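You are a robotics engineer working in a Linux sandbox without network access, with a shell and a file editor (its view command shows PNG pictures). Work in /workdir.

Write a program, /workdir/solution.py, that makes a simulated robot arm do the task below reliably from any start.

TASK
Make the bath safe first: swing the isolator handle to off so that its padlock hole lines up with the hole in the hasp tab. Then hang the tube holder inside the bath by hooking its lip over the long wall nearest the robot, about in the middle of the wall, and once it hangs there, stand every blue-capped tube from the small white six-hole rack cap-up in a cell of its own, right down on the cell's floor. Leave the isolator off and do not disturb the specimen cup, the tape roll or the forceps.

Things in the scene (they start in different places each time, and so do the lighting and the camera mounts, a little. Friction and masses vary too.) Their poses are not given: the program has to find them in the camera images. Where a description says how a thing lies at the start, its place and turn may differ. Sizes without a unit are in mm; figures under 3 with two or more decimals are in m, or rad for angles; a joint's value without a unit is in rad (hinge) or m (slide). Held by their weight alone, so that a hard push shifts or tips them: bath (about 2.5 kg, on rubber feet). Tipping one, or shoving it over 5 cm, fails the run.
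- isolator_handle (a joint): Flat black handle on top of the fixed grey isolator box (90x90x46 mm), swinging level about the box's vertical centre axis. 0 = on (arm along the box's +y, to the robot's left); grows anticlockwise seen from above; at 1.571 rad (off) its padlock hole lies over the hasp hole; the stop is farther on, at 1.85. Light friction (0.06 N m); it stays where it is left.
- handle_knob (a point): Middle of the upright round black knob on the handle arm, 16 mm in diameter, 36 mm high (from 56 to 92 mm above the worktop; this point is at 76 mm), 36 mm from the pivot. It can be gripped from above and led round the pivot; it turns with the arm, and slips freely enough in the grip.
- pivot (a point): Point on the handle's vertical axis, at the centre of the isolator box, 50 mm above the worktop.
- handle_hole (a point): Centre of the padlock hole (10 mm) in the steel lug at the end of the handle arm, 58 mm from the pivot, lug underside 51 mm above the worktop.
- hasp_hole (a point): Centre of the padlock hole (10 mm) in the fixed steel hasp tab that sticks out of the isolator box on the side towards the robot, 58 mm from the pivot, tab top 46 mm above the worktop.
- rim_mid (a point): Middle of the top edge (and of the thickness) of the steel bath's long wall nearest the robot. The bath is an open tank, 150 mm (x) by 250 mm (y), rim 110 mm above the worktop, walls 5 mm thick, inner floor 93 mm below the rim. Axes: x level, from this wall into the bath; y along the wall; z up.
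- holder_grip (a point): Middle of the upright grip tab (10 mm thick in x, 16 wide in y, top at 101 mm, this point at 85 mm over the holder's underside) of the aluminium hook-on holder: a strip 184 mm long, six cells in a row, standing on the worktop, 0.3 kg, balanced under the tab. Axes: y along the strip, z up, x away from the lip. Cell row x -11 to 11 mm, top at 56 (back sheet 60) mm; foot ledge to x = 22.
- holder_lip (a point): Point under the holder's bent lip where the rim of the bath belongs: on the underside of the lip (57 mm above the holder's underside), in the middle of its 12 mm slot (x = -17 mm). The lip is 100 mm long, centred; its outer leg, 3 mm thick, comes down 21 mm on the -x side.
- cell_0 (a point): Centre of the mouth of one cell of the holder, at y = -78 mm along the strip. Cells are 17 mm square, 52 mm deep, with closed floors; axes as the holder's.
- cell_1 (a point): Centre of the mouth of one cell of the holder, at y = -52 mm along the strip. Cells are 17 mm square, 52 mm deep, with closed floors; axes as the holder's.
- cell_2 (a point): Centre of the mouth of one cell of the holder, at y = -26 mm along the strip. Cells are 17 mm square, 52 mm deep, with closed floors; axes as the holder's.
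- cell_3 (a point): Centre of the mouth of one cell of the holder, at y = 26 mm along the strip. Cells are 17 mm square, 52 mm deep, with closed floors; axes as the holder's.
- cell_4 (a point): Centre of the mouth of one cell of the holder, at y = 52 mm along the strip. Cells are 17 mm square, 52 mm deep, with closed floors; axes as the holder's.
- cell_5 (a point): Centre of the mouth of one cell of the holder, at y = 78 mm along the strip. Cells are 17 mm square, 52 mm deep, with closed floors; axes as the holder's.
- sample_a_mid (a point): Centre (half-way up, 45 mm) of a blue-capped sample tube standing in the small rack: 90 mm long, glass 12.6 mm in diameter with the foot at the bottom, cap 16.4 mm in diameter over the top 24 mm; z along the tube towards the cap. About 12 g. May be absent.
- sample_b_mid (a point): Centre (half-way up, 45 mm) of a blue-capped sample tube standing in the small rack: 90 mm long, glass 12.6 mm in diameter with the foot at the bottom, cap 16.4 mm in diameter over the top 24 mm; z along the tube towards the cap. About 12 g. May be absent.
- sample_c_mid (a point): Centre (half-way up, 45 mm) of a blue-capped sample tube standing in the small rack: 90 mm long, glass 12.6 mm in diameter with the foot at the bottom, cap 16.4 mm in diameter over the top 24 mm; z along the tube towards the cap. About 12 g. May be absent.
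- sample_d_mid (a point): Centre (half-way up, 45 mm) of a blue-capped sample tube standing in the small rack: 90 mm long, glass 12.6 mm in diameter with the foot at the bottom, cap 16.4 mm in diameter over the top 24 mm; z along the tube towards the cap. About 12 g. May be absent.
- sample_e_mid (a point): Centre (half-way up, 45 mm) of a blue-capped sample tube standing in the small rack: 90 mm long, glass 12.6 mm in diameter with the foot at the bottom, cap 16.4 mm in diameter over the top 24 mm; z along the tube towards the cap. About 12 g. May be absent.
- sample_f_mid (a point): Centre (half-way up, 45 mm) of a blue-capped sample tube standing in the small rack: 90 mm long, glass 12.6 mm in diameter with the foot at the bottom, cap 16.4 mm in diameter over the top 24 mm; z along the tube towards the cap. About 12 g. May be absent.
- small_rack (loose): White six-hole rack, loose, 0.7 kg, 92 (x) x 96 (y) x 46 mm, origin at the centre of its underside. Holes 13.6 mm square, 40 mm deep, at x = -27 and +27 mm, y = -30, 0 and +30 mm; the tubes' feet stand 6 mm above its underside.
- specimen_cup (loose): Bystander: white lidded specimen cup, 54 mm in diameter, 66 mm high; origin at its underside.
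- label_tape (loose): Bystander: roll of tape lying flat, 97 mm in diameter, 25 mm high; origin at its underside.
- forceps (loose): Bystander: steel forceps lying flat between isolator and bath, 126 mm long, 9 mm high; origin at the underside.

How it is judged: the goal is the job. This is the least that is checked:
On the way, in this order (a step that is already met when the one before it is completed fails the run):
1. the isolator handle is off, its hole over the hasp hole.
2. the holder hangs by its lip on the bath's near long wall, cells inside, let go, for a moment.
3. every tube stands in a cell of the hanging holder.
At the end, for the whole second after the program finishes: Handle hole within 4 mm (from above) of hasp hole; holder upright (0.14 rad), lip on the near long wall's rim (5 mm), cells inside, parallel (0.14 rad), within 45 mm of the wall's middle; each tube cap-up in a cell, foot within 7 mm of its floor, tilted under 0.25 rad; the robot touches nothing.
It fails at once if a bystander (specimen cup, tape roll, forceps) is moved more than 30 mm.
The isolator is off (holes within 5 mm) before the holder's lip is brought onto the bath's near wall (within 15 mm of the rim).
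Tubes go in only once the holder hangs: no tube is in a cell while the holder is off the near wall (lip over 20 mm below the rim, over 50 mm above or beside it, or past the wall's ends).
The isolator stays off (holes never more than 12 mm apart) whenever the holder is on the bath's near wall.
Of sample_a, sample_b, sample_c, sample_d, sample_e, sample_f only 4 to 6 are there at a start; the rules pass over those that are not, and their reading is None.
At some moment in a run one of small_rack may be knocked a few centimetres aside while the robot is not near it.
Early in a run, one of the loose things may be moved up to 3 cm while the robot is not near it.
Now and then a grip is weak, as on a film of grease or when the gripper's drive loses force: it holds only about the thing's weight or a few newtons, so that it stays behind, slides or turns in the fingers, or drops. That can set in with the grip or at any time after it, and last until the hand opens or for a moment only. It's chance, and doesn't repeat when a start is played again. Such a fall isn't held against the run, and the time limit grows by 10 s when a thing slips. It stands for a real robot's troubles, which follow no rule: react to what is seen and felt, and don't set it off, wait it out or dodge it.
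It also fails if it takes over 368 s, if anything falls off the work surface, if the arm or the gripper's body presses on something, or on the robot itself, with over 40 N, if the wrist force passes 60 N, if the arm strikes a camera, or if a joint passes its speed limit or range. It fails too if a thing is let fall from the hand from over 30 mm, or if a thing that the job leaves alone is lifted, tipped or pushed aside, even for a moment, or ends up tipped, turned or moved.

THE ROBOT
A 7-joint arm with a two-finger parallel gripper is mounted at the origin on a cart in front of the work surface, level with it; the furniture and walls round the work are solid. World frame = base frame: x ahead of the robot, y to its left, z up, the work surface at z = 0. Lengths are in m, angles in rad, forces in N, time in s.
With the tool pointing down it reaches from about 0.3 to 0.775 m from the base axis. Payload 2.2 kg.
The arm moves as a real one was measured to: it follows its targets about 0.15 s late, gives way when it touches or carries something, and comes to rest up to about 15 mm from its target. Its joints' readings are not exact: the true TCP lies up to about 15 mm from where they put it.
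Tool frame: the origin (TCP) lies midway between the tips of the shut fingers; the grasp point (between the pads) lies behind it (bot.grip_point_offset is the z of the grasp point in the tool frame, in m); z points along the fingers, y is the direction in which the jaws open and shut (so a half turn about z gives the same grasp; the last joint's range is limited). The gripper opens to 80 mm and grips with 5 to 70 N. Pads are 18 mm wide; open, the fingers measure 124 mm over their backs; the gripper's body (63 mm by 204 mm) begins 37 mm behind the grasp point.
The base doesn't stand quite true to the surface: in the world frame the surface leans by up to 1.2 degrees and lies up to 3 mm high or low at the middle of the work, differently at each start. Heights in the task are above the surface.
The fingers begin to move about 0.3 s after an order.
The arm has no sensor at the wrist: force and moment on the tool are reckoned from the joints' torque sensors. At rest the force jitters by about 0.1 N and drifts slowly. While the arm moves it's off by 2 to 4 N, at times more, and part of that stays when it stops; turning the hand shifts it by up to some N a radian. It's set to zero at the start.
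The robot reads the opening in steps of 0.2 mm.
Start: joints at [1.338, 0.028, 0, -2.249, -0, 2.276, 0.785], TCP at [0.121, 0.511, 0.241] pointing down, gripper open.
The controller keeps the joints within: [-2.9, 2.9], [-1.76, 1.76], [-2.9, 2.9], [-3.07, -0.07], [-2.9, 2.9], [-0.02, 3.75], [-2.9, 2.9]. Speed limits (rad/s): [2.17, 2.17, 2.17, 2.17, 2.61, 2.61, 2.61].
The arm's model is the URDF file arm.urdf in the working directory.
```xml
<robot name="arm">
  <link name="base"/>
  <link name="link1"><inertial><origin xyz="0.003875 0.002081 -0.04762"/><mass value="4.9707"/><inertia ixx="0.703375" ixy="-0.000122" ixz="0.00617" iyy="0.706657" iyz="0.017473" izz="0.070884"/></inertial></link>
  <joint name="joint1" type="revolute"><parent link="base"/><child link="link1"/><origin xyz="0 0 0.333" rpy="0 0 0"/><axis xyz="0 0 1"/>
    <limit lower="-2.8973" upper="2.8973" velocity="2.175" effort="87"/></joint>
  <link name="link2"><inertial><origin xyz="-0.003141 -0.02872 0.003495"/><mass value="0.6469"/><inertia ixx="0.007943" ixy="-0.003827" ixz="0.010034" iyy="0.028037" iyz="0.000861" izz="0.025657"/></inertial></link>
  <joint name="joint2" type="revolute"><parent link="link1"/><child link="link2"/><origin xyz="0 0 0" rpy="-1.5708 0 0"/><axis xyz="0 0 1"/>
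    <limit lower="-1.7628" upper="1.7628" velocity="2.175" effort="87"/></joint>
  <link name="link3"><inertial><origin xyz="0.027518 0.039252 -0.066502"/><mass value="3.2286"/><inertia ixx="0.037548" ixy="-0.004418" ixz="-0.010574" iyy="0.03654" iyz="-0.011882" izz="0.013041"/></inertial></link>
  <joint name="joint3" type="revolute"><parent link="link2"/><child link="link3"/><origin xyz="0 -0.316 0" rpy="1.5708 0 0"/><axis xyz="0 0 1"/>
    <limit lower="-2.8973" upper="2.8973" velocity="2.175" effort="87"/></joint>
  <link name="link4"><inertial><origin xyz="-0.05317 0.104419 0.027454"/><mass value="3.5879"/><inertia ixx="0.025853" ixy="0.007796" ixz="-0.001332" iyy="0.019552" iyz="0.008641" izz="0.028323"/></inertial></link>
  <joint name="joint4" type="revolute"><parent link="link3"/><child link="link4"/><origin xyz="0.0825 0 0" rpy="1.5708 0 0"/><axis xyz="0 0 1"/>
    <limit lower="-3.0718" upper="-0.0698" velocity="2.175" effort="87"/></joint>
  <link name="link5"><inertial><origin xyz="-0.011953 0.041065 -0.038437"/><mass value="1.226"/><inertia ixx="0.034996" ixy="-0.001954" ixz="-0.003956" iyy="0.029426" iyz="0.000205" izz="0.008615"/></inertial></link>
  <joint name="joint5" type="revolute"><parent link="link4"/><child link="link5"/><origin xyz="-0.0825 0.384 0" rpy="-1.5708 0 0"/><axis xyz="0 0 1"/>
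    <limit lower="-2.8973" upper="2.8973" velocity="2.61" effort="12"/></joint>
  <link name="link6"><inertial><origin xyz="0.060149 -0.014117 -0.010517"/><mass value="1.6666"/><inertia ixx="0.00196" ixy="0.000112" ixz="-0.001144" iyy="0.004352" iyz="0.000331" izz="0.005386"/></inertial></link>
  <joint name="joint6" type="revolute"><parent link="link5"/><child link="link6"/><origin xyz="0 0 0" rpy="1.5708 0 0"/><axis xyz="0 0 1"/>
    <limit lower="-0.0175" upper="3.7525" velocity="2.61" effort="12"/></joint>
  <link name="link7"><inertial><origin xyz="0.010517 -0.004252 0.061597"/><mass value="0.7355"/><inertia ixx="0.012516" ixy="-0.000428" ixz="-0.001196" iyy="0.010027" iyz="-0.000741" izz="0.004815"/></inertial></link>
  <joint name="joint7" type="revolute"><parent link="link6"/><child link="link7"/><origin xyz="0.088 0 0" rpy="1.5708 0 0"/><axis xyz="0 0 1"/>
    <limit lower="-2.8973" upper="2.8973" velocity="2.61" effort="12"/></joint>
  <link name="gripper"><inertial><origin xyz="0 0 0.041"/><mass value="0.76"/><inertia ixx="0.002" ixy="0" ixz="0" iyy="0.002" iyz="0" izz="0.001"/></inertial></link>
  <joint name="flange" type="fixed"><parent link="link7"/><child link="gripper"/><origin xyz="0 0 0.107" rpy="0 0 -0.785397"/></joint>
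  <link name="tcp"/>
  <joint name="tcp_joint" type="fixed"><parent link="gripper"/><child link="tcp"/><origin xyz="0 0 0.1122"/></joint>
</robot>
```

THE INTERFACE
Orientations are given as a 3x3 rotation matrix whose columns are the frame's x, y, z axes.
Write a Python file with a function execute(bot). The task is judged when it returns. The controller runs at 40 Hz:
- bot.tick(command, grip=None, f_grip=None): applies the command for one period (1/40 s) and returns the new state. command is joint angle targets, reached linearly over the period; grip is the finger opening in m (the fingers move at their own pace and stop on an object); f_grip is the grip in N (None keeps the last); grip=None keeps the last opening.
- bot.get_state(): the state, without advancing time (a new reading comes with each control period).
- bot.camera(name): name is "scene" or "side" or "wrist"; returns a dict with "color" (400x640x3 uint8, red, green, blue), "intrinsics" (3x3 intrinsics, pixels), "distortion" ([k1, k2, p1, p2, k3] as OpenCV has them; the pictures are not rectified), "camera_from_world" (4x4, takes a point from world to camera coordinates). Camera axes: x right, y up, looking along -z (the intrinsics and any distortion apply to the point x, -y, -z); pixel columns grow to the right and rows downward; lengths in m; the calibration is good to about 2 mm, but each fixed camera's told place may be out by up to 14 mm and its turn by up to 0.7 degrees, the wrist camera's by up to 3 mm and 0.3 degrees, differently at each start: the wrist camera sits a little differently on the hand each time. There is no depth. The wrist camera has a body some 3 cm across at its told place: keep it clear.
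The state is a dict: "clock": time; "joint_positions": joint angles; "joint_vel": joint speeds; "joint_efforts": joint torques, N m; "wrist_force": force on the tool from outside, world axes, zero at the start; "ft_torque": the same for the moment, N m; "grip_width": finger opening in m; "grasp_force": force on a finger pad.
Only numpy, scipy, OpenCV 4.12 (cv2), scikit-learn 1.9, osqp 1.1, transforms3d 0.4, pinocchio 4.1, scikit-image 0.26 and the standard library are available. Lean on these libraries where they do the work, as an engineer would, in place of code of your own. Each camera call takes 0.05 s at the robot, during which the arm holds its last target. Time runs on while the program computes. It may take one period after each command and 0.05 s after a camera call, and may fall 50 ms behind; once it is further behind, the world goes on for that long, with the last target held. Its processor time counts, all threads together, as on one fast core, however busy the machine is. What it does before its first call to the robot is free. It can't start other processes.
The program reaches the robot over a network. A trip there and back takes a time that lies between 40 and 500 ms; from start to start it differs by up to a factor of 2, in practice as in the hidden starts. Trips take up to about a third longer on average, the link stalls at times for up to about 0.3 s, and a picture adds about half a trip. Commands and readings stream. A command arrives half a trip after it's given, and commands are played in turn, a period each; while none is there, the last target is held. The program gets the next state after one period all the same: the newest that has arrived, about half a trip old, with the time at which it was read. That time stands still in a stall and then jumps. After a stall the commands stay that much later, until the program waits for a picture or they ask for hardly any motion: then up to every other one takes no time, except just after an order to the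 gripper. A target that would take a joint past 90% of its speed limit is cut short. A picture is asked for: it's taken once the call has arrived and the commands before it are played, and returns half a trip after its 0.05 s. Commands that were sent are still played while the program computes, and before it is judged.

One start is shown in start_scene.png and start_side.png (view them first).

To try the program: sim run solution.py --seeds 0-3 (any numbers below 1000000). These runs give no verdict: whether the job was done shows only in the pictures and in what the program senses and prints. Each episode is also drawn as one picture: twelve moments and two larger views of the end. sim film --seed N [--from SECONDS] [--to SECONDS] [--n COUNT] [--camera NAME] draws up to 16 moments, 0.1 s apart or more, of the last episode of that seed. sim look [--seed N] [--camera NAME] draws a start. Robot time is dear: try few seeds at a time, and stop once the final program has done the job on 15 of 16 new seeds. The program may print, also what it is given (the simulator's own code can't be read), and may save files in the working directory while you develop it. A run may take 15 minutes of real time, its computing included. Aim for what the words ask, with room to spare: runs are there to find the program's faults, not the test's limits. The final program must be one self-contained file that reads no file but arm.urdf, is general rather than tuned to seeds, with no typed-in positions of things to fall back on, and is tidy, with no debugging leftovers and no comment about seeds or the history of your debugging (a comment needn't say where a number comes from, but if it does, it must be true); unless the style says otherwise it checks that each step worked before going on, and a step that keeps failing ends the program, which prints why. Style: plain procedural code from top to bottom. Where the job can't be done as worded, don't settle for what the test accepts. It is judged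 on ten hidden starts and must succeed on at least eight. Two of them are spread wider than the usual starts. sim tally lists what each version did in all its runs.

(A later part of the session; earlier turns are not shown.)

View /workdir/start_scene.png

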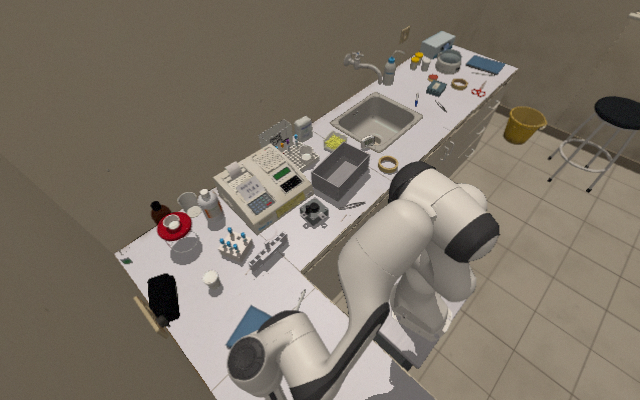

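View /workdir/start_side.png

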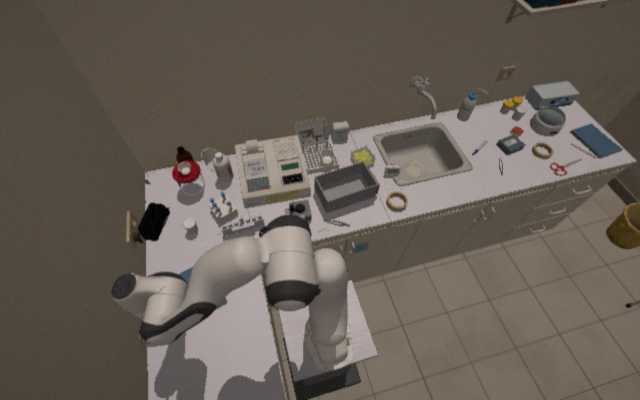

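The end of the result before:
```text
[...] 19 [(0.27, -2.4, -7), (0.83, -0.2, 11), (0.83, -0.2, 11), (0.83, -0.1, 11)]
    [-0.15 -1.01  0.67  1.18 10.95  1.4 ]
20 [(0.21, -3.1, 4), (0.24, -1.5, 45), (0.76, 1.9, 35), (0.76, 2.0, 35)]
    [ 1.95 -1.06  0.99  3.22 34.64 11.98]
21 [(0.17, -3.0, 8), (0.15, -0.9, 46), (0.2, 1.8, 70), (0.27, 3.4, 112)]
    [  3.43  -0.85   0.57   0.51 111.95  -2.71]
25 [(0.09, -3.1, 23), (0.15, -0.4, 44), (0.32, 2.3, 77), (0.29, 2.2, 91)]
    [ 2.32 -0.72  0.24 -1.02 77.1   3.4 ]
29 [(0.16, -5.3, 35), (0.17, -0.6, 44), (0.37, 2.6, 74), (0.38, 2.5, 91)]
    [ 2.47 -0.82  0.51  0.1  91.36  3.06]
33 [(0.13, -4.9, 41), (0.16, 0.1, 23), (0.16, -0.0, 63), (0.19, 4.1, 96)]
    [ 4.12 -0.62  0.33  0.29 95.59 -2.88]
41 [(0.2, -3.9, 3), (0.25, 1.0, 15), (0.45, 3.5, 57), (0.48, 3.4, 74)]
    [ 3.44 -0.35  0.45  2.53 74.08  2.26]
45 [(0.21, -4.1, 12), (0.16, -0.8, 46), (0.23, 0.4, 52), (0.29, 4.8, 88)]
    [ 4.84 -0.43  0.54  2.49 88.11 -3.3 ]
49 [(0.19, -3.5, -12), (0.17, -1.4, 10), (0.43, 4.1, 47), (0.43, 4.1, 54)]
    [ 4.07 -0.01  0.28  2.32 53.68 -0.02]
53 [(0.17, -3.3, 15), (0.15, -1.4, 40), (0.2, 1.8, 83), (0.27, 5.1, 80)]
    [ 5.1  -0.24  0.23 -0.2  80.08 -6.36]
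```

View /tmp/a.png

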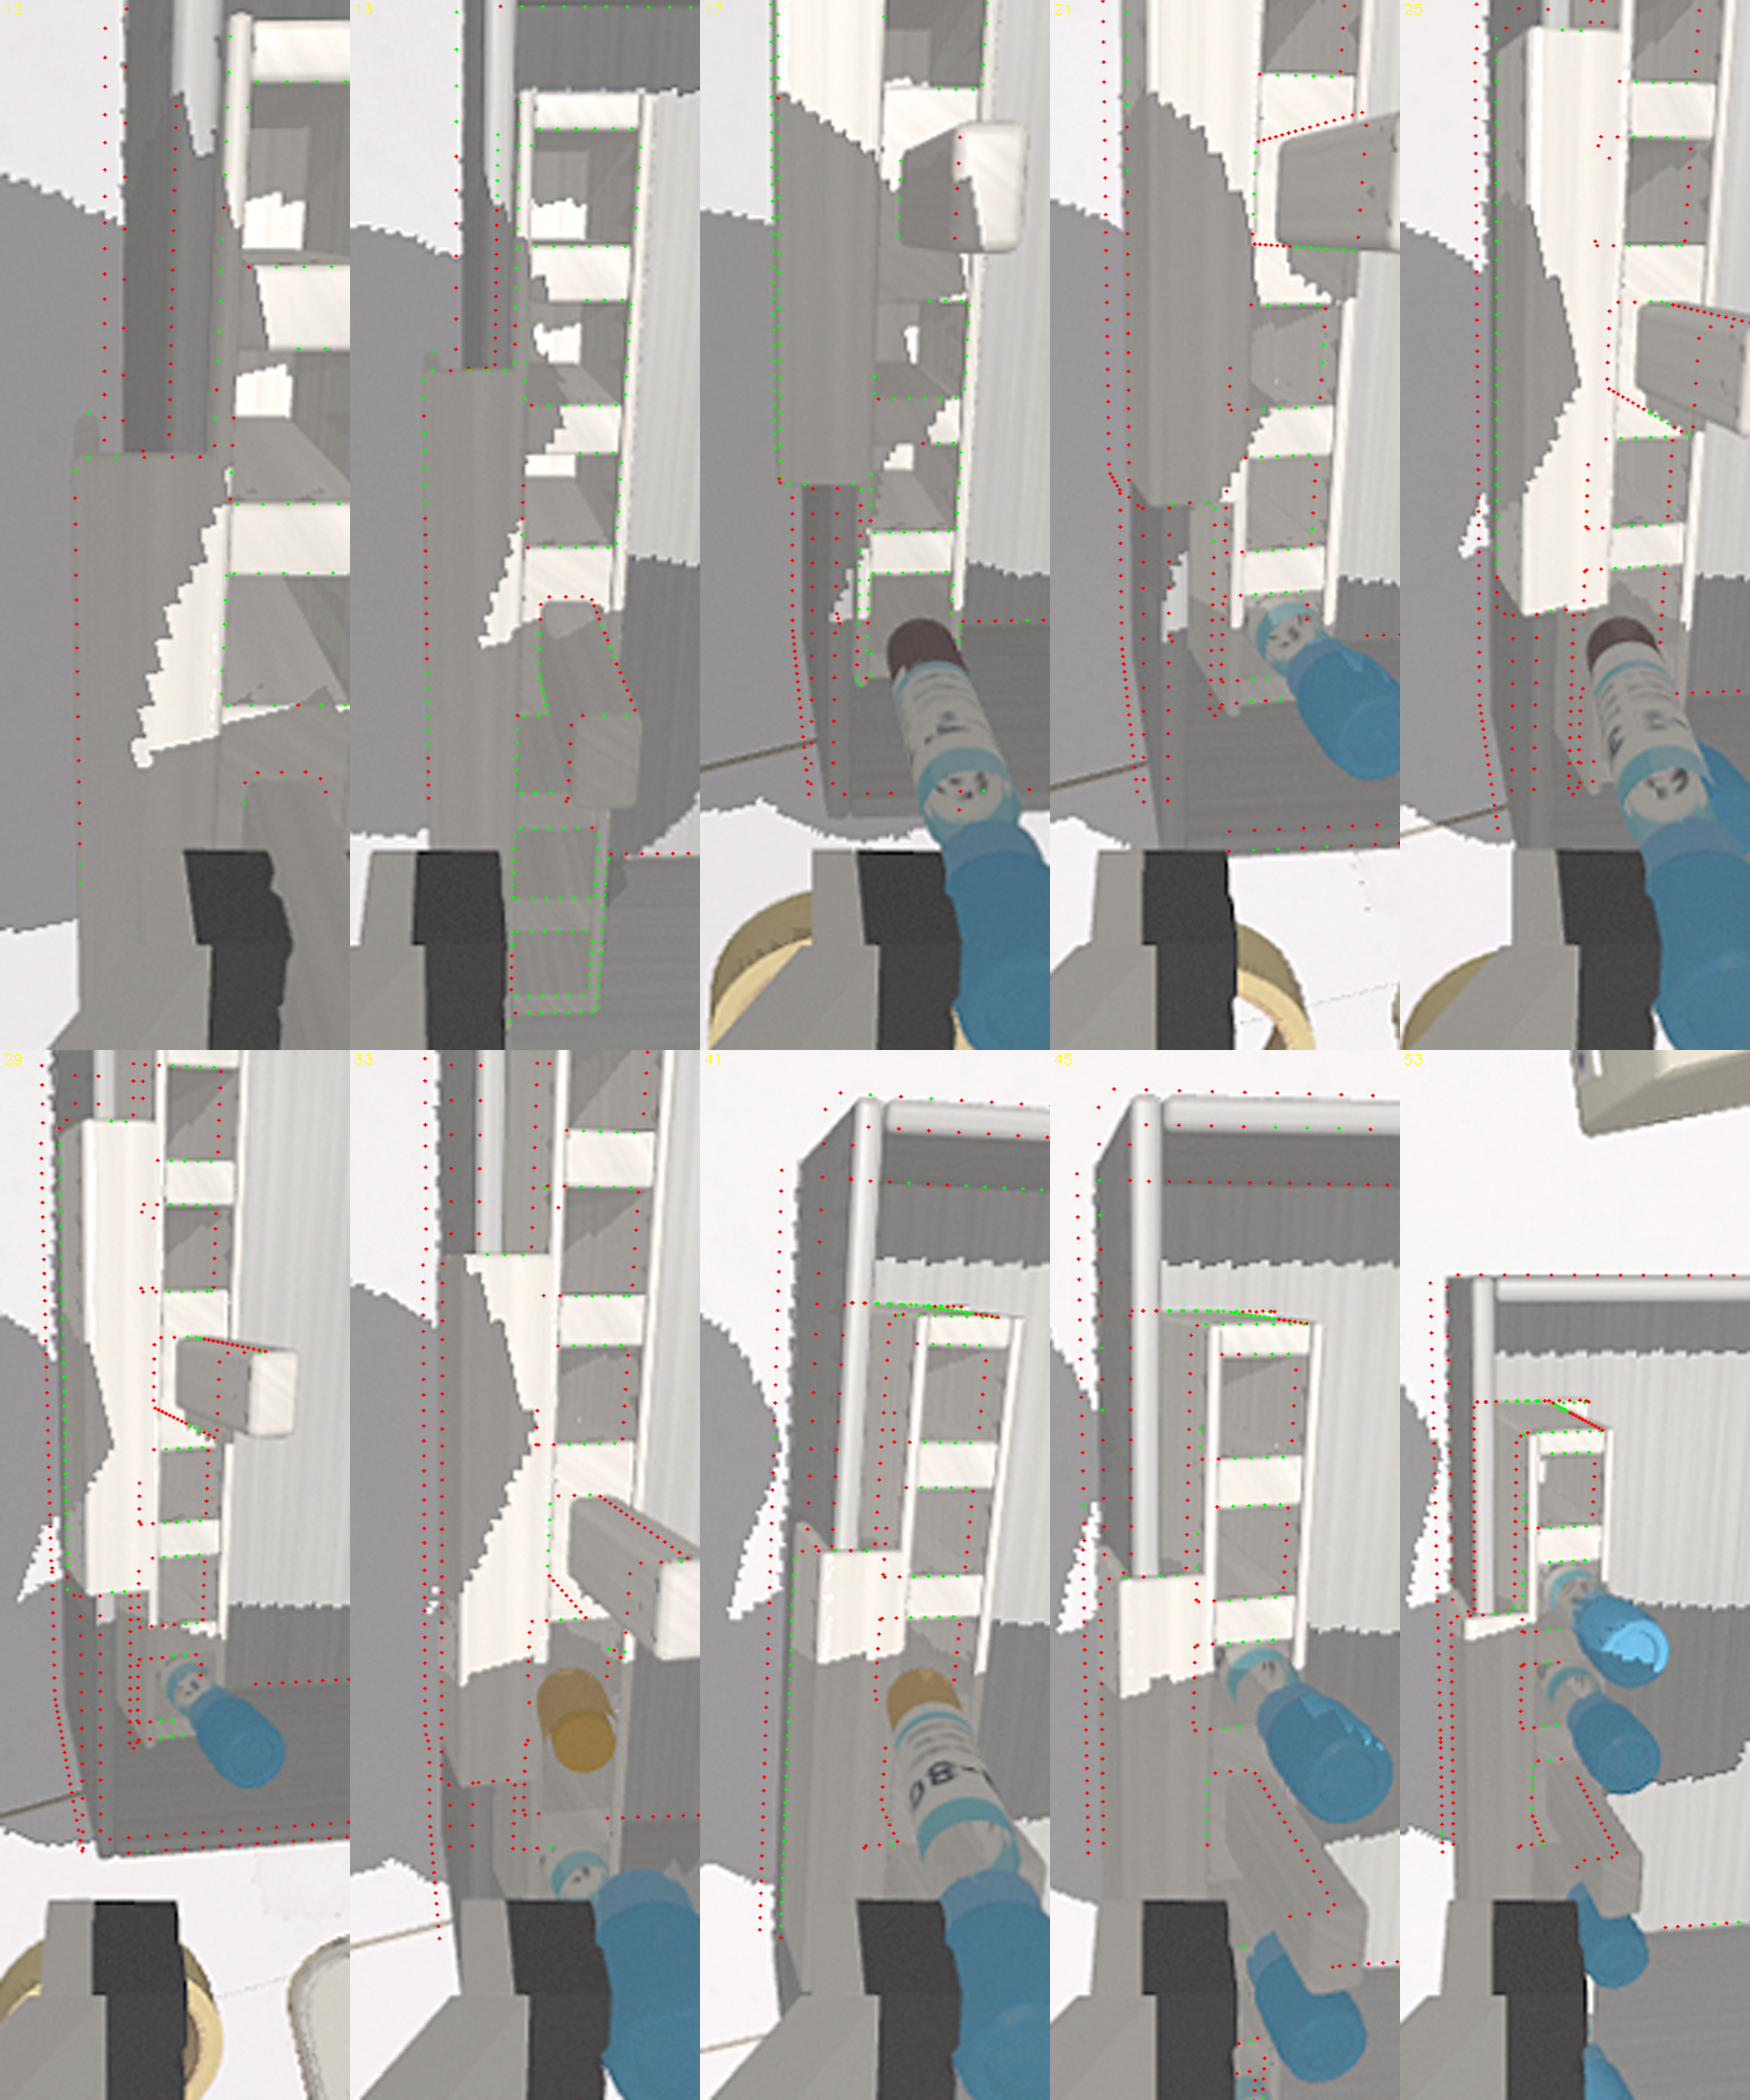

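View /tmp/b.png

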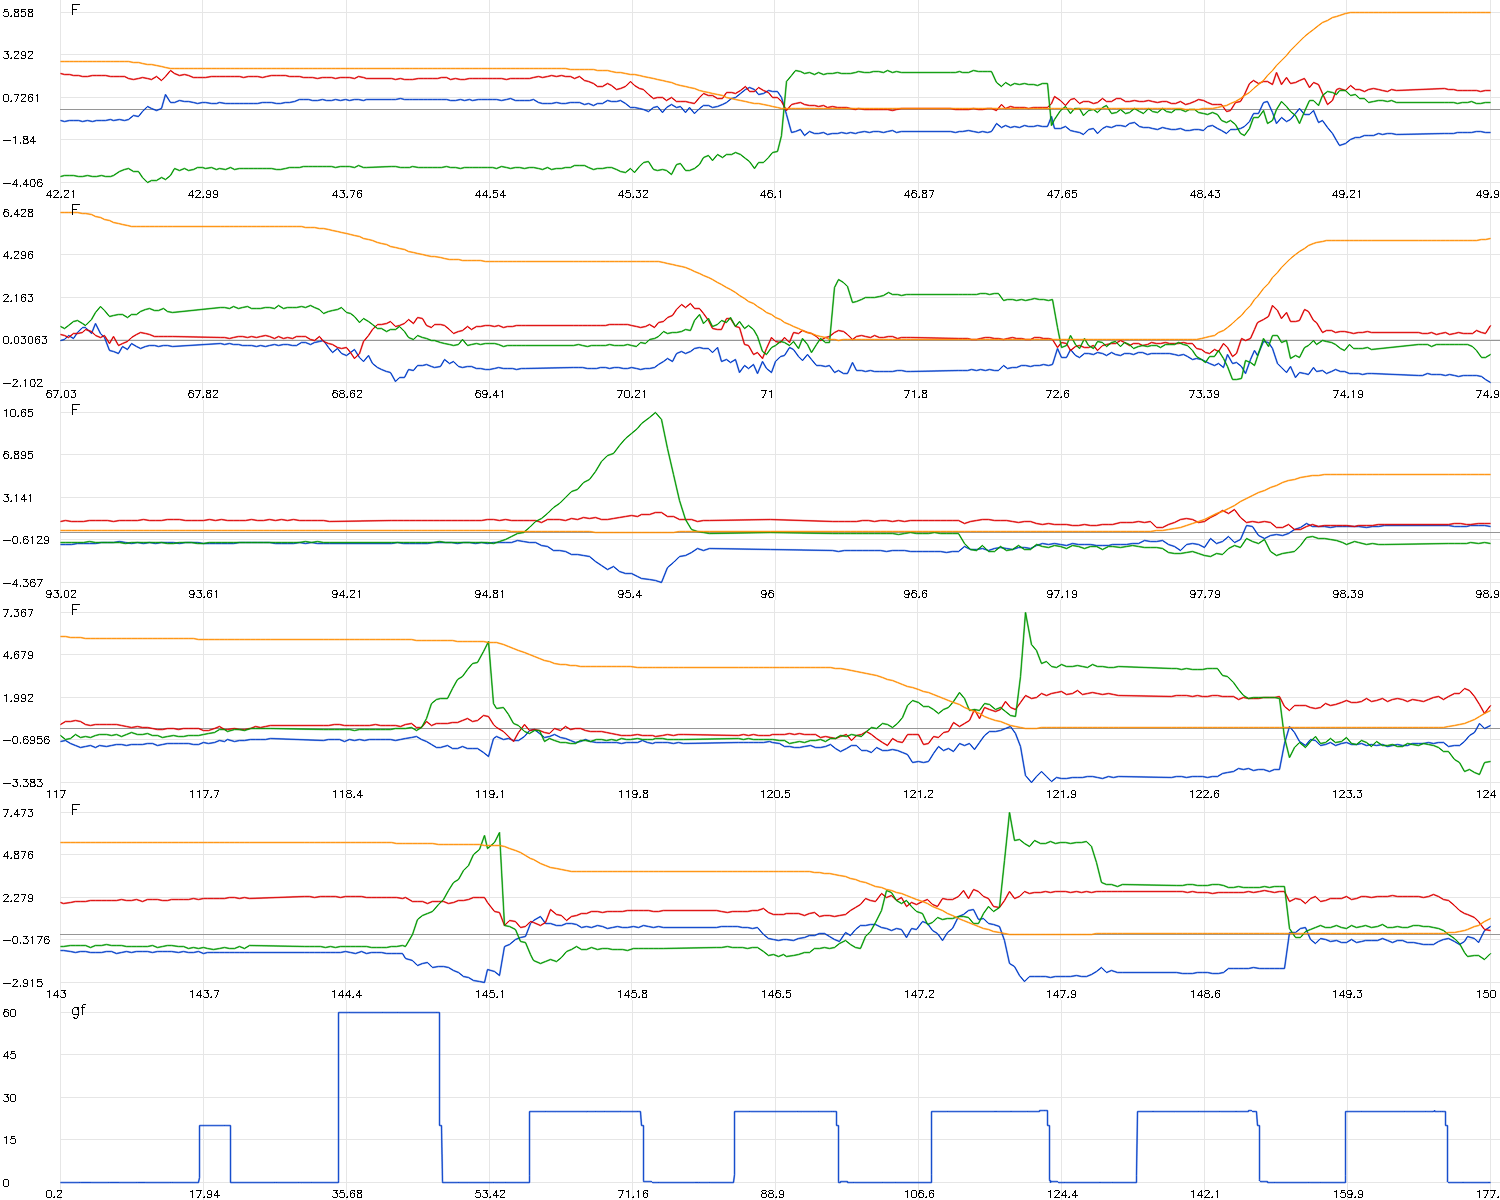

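```bash
cd /workdir; cat > /tmp/t.py <<'E'
import sys; sys.path.insert(0,'dev')
from ov import *
log,pics,fits=load(0);ims=[];i2=[]
TUBE=[disc(0,0,8.2,66,90,24,shade=2,top=0,step=2),disc(0,0,6.3,6,66,24,shade=.7,top=0)]+[disc(0,0,6.3*np.sin(a),6.3-6.3*np.cos(a),6.4,24,shade=.7,top=0) for a in (.4,.8,1.2)]
for n in [17,33,41,49]:
    v=view_of(pics[n]);v.clear=v.valid
    ims.append(overlay(v,[(TUBE,v.tool@hand((0,0,.072),0),[],0)],txt=str(n),crop=(335,215,445,400),f=4))
    i2.append(cv2.cvtColor(cv2.resize((v.blue[215:400,335:445]*4).clip(0,255).astype(np.uint8),None,fx=4,fy=4),cv2.COLOR_GRAY2BGR))
for n in [15,23,31,47]:
    f=[f for f in fits if f['n']==n and f['shape']=='CAP']
    if not f: continue
    v=view_of(pics[n]);f=f[-1]
    i2.append(overlay(v,[(CAP,f['pose'],[(CAP,T) for s,T in f['others']],1)],txt=str(n),f=4))
sheet(ims+i2,'/tmp/a.png')
E
python3 /tmp/t.py
```

View /tmp/a.png

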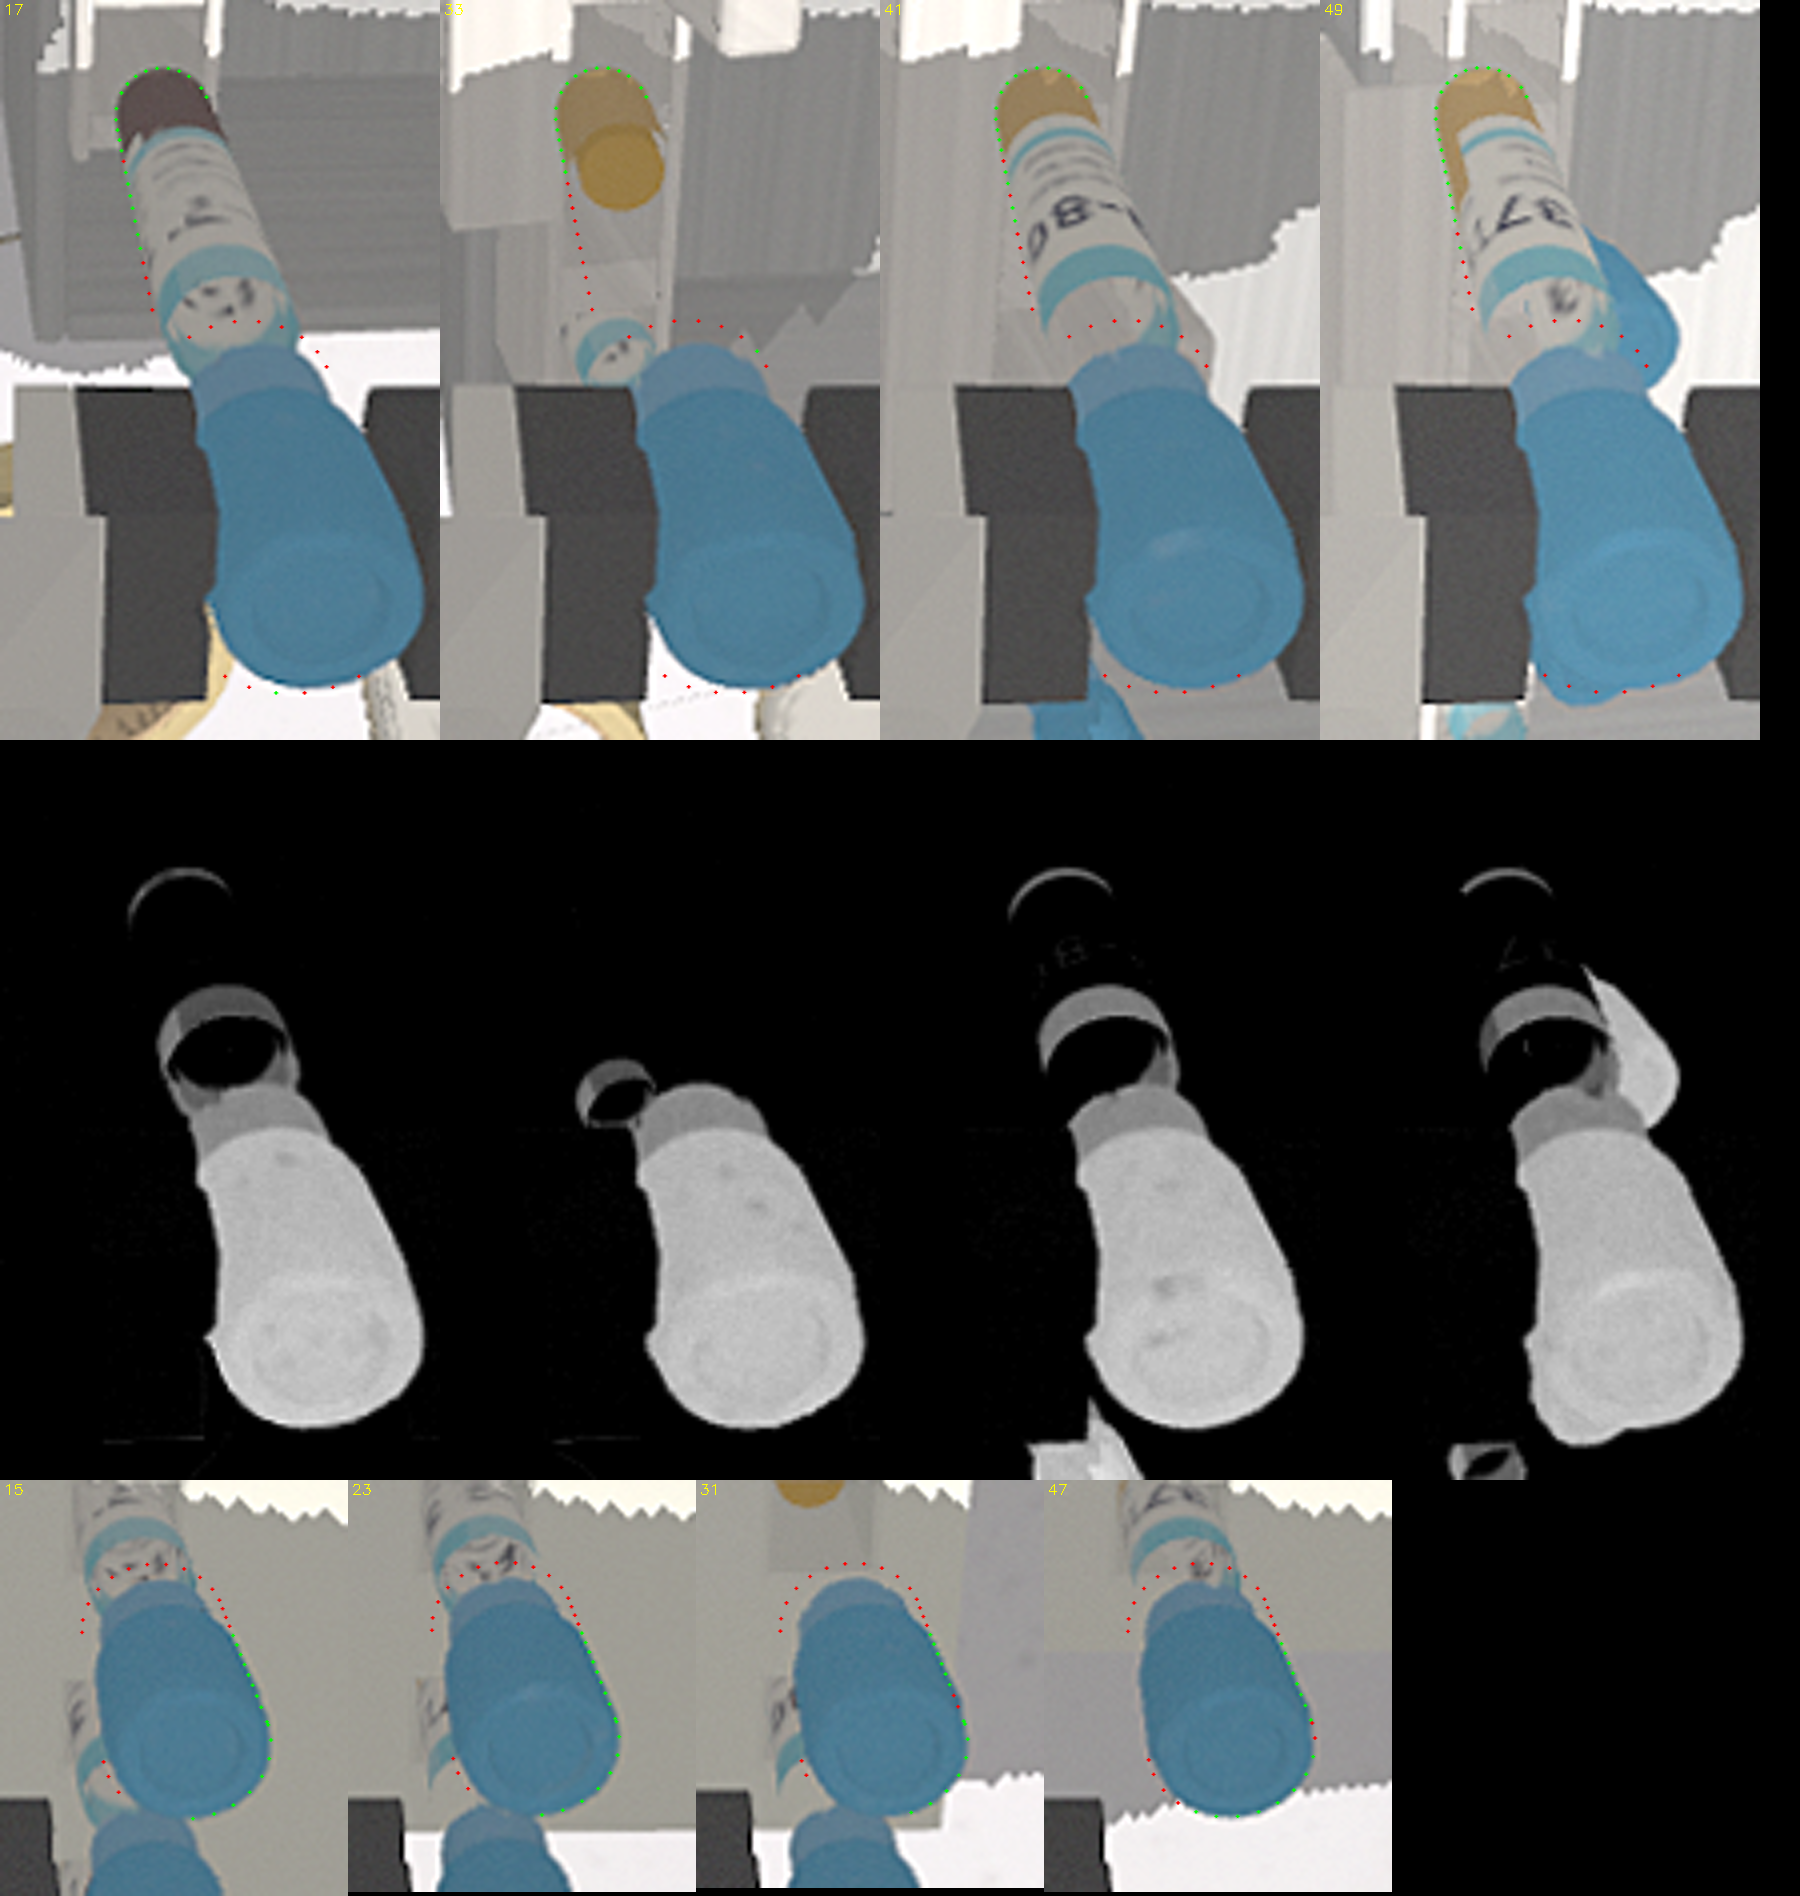

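```bash
cd /workdir; cat > /tmp/t.py <<'E'
import sys; sys.path.insert(0,'dev')
from ov import *
from scipy.spatial import cKDTree
S.FINGER[:]=[]
x0,idx=pickle.load(open('/tmp/ba.pkl','rb'));obs,seeds=pickle.load(open('/tmp/obs.pkl','rb'));mount=seeds[0]['mount']
V=[]
for si,(f,ii) in enumerate([('p1',[2,5,11,12,13,14]),('p2_11',[0,1,17,18,19,20]),('p2_8',[0,1,17,18,19,20])]):
    log,pics=pickle.load(open(f'data/{f}.pkl','rb'))
    for i in ii:
        p=pics[i];p.update(q=p['s']['joint_positions'],opening=p['s']['grip_width'],belief=np.zeros(22),mount=mount,places={},hung=None);v=view_of(p);v.si=si;V.append(v);print(si,v.opening)
P=dict(w=8.75,L=18.,out=7.8,out2=7.)
def pads(p,g):
    g=g*500;w,L=p['w'],p['L']
    return [box(x0,w,*sorted((s*(g+2.5),s*(g+o))),-L,z1,step=1.01,**BLACK) for s in(-1,1) for x0,o,z1 in((w-.01,p['out'],0),(-w,p['out2'],-L+.01))]
def cover(p,g):
    g=g*500;return [box(-10,10,*sorted((s*(g-1),s*(g+2.6))),-19,1,**BLACK) for s in(-1,1)]
keys=list(P);n=len(keys)+18;x=np.zeros(n);sig=np.r_[[2]*4,np.tile([.002]*3+[.002]*3,3)]
x[4:]=np.concatenate([x0[idx['m',s]] for s in range(3)]);xp=x.copy()
pts=lambda S:np.vstack([s['points'] for s in S])
for it in range(14):
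    p={k:P[k]+x[i] for i,k in enumerate(keys)};H=np.diag(1/sig**2);g=-(x-xp)/sig**2;ims=[];sc=[]
    for v in V:
        m=slice(4+6*v.si,10+6*v.si);v.tool=np.eye(4);v.camera=nudged(mount,x[m]);Sh=pads(p,v.opening);o=[(cover(p,v.opening),np.eye(4))]
        e=visible_edges(v,v.valid,Sh,np.eye(4),o);reach=8 if it<5 else 4 if it<8 else 2
        px,nr,off,st=edge_offsets(v,v.image,np.eye(4),e,reach);w=st/(1+(off/(.4*reach))**2)**2;sc.append(np.mean(st*(abs(off)<.8)))
        J=np.zeros((len(px),n));ii=cKDTree(pts(Sh)).query(e[0])[1]
        for i,k in enumerate(keys):J[:,i]=((project(v,e[0]+(pts(pads({**p,k:p[k]+1e-6},v.opening))-pts(Sh))[ii]*1e3)-px)*nr).sum(1)/1e-3
        if it==13 and len(ims)<8 and v.si!=1: ims.append(overlay(v,[(Sh,np.eye(4),o,0)],f=3))
        for c in range(6):
            v.camera=nudged(mount,x[m]+1e-6*np.eye(6)[c]);J[:,m.start+c]=((project(v,e[0])-px)*nr).sum(1)/1e-6
        H+=(J.T*w)@J;g+=(J.T*w)@off
    x+=np.linalg.solve(H,g)
print(np.round(sc,2),p,np.sqrt(np.diag(inv(H)))[:4]);print(x[4:].reshape(3,6)*1e3);print(xp[4:].reshape(3,6)*1e3);print(np.sqrt(np.diag(inv(H)))[4:10]*1e3)
sheet(ims,'/tmp/a.png')
E
python3 /tmp/t.py
```

View /tmp/a.png

```text
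0 0.080605
0 0.080605
0 0.080605
0 0.03995
0 0.01645
0 0.010105
1 0.080605
1 0.080605
1 0.080605
1 0.050054999999999995
1 0.03008
1 0.010105
2 0.080605
2 0.080605
2 0.080605
2 0.050054999999999995
2 0.03008
2 0.010105
[0.91 0.94 0.93 0.94 0.93 0.92 0.93 0.94 0.94 0.94 0.92 0.94 0.91 0.89 0.88 0.85 0.91 0.89] {'w': np.float64(8.580061933955252), 'L': np.float64(14.917488261918173), 'out': np.float64(9.11825477462045), 'out2': np.float64(7.741797273863484)} [0.03 0.06 0.02 0.02]
[[-1.61 -2.65  2.81  2.75  2.82  1.89]
 [-0.46 -2.98  0.89  1.6  -5.08 -2.03]
 [ 0.96 -1.87  2.89  1.77 -2.24 -3.26]]
[[-1.29 -1.8  -0.44  1.43  2.59  2.62]
 [-0.82 -2.09 -1.45  0.84 -2.79  0.27]
 [ 0.83 -1.17 -0.62  1.35 -0.73  0.77]]
[0.11 0.19 0.11 1.79 0.91 0.61]
```

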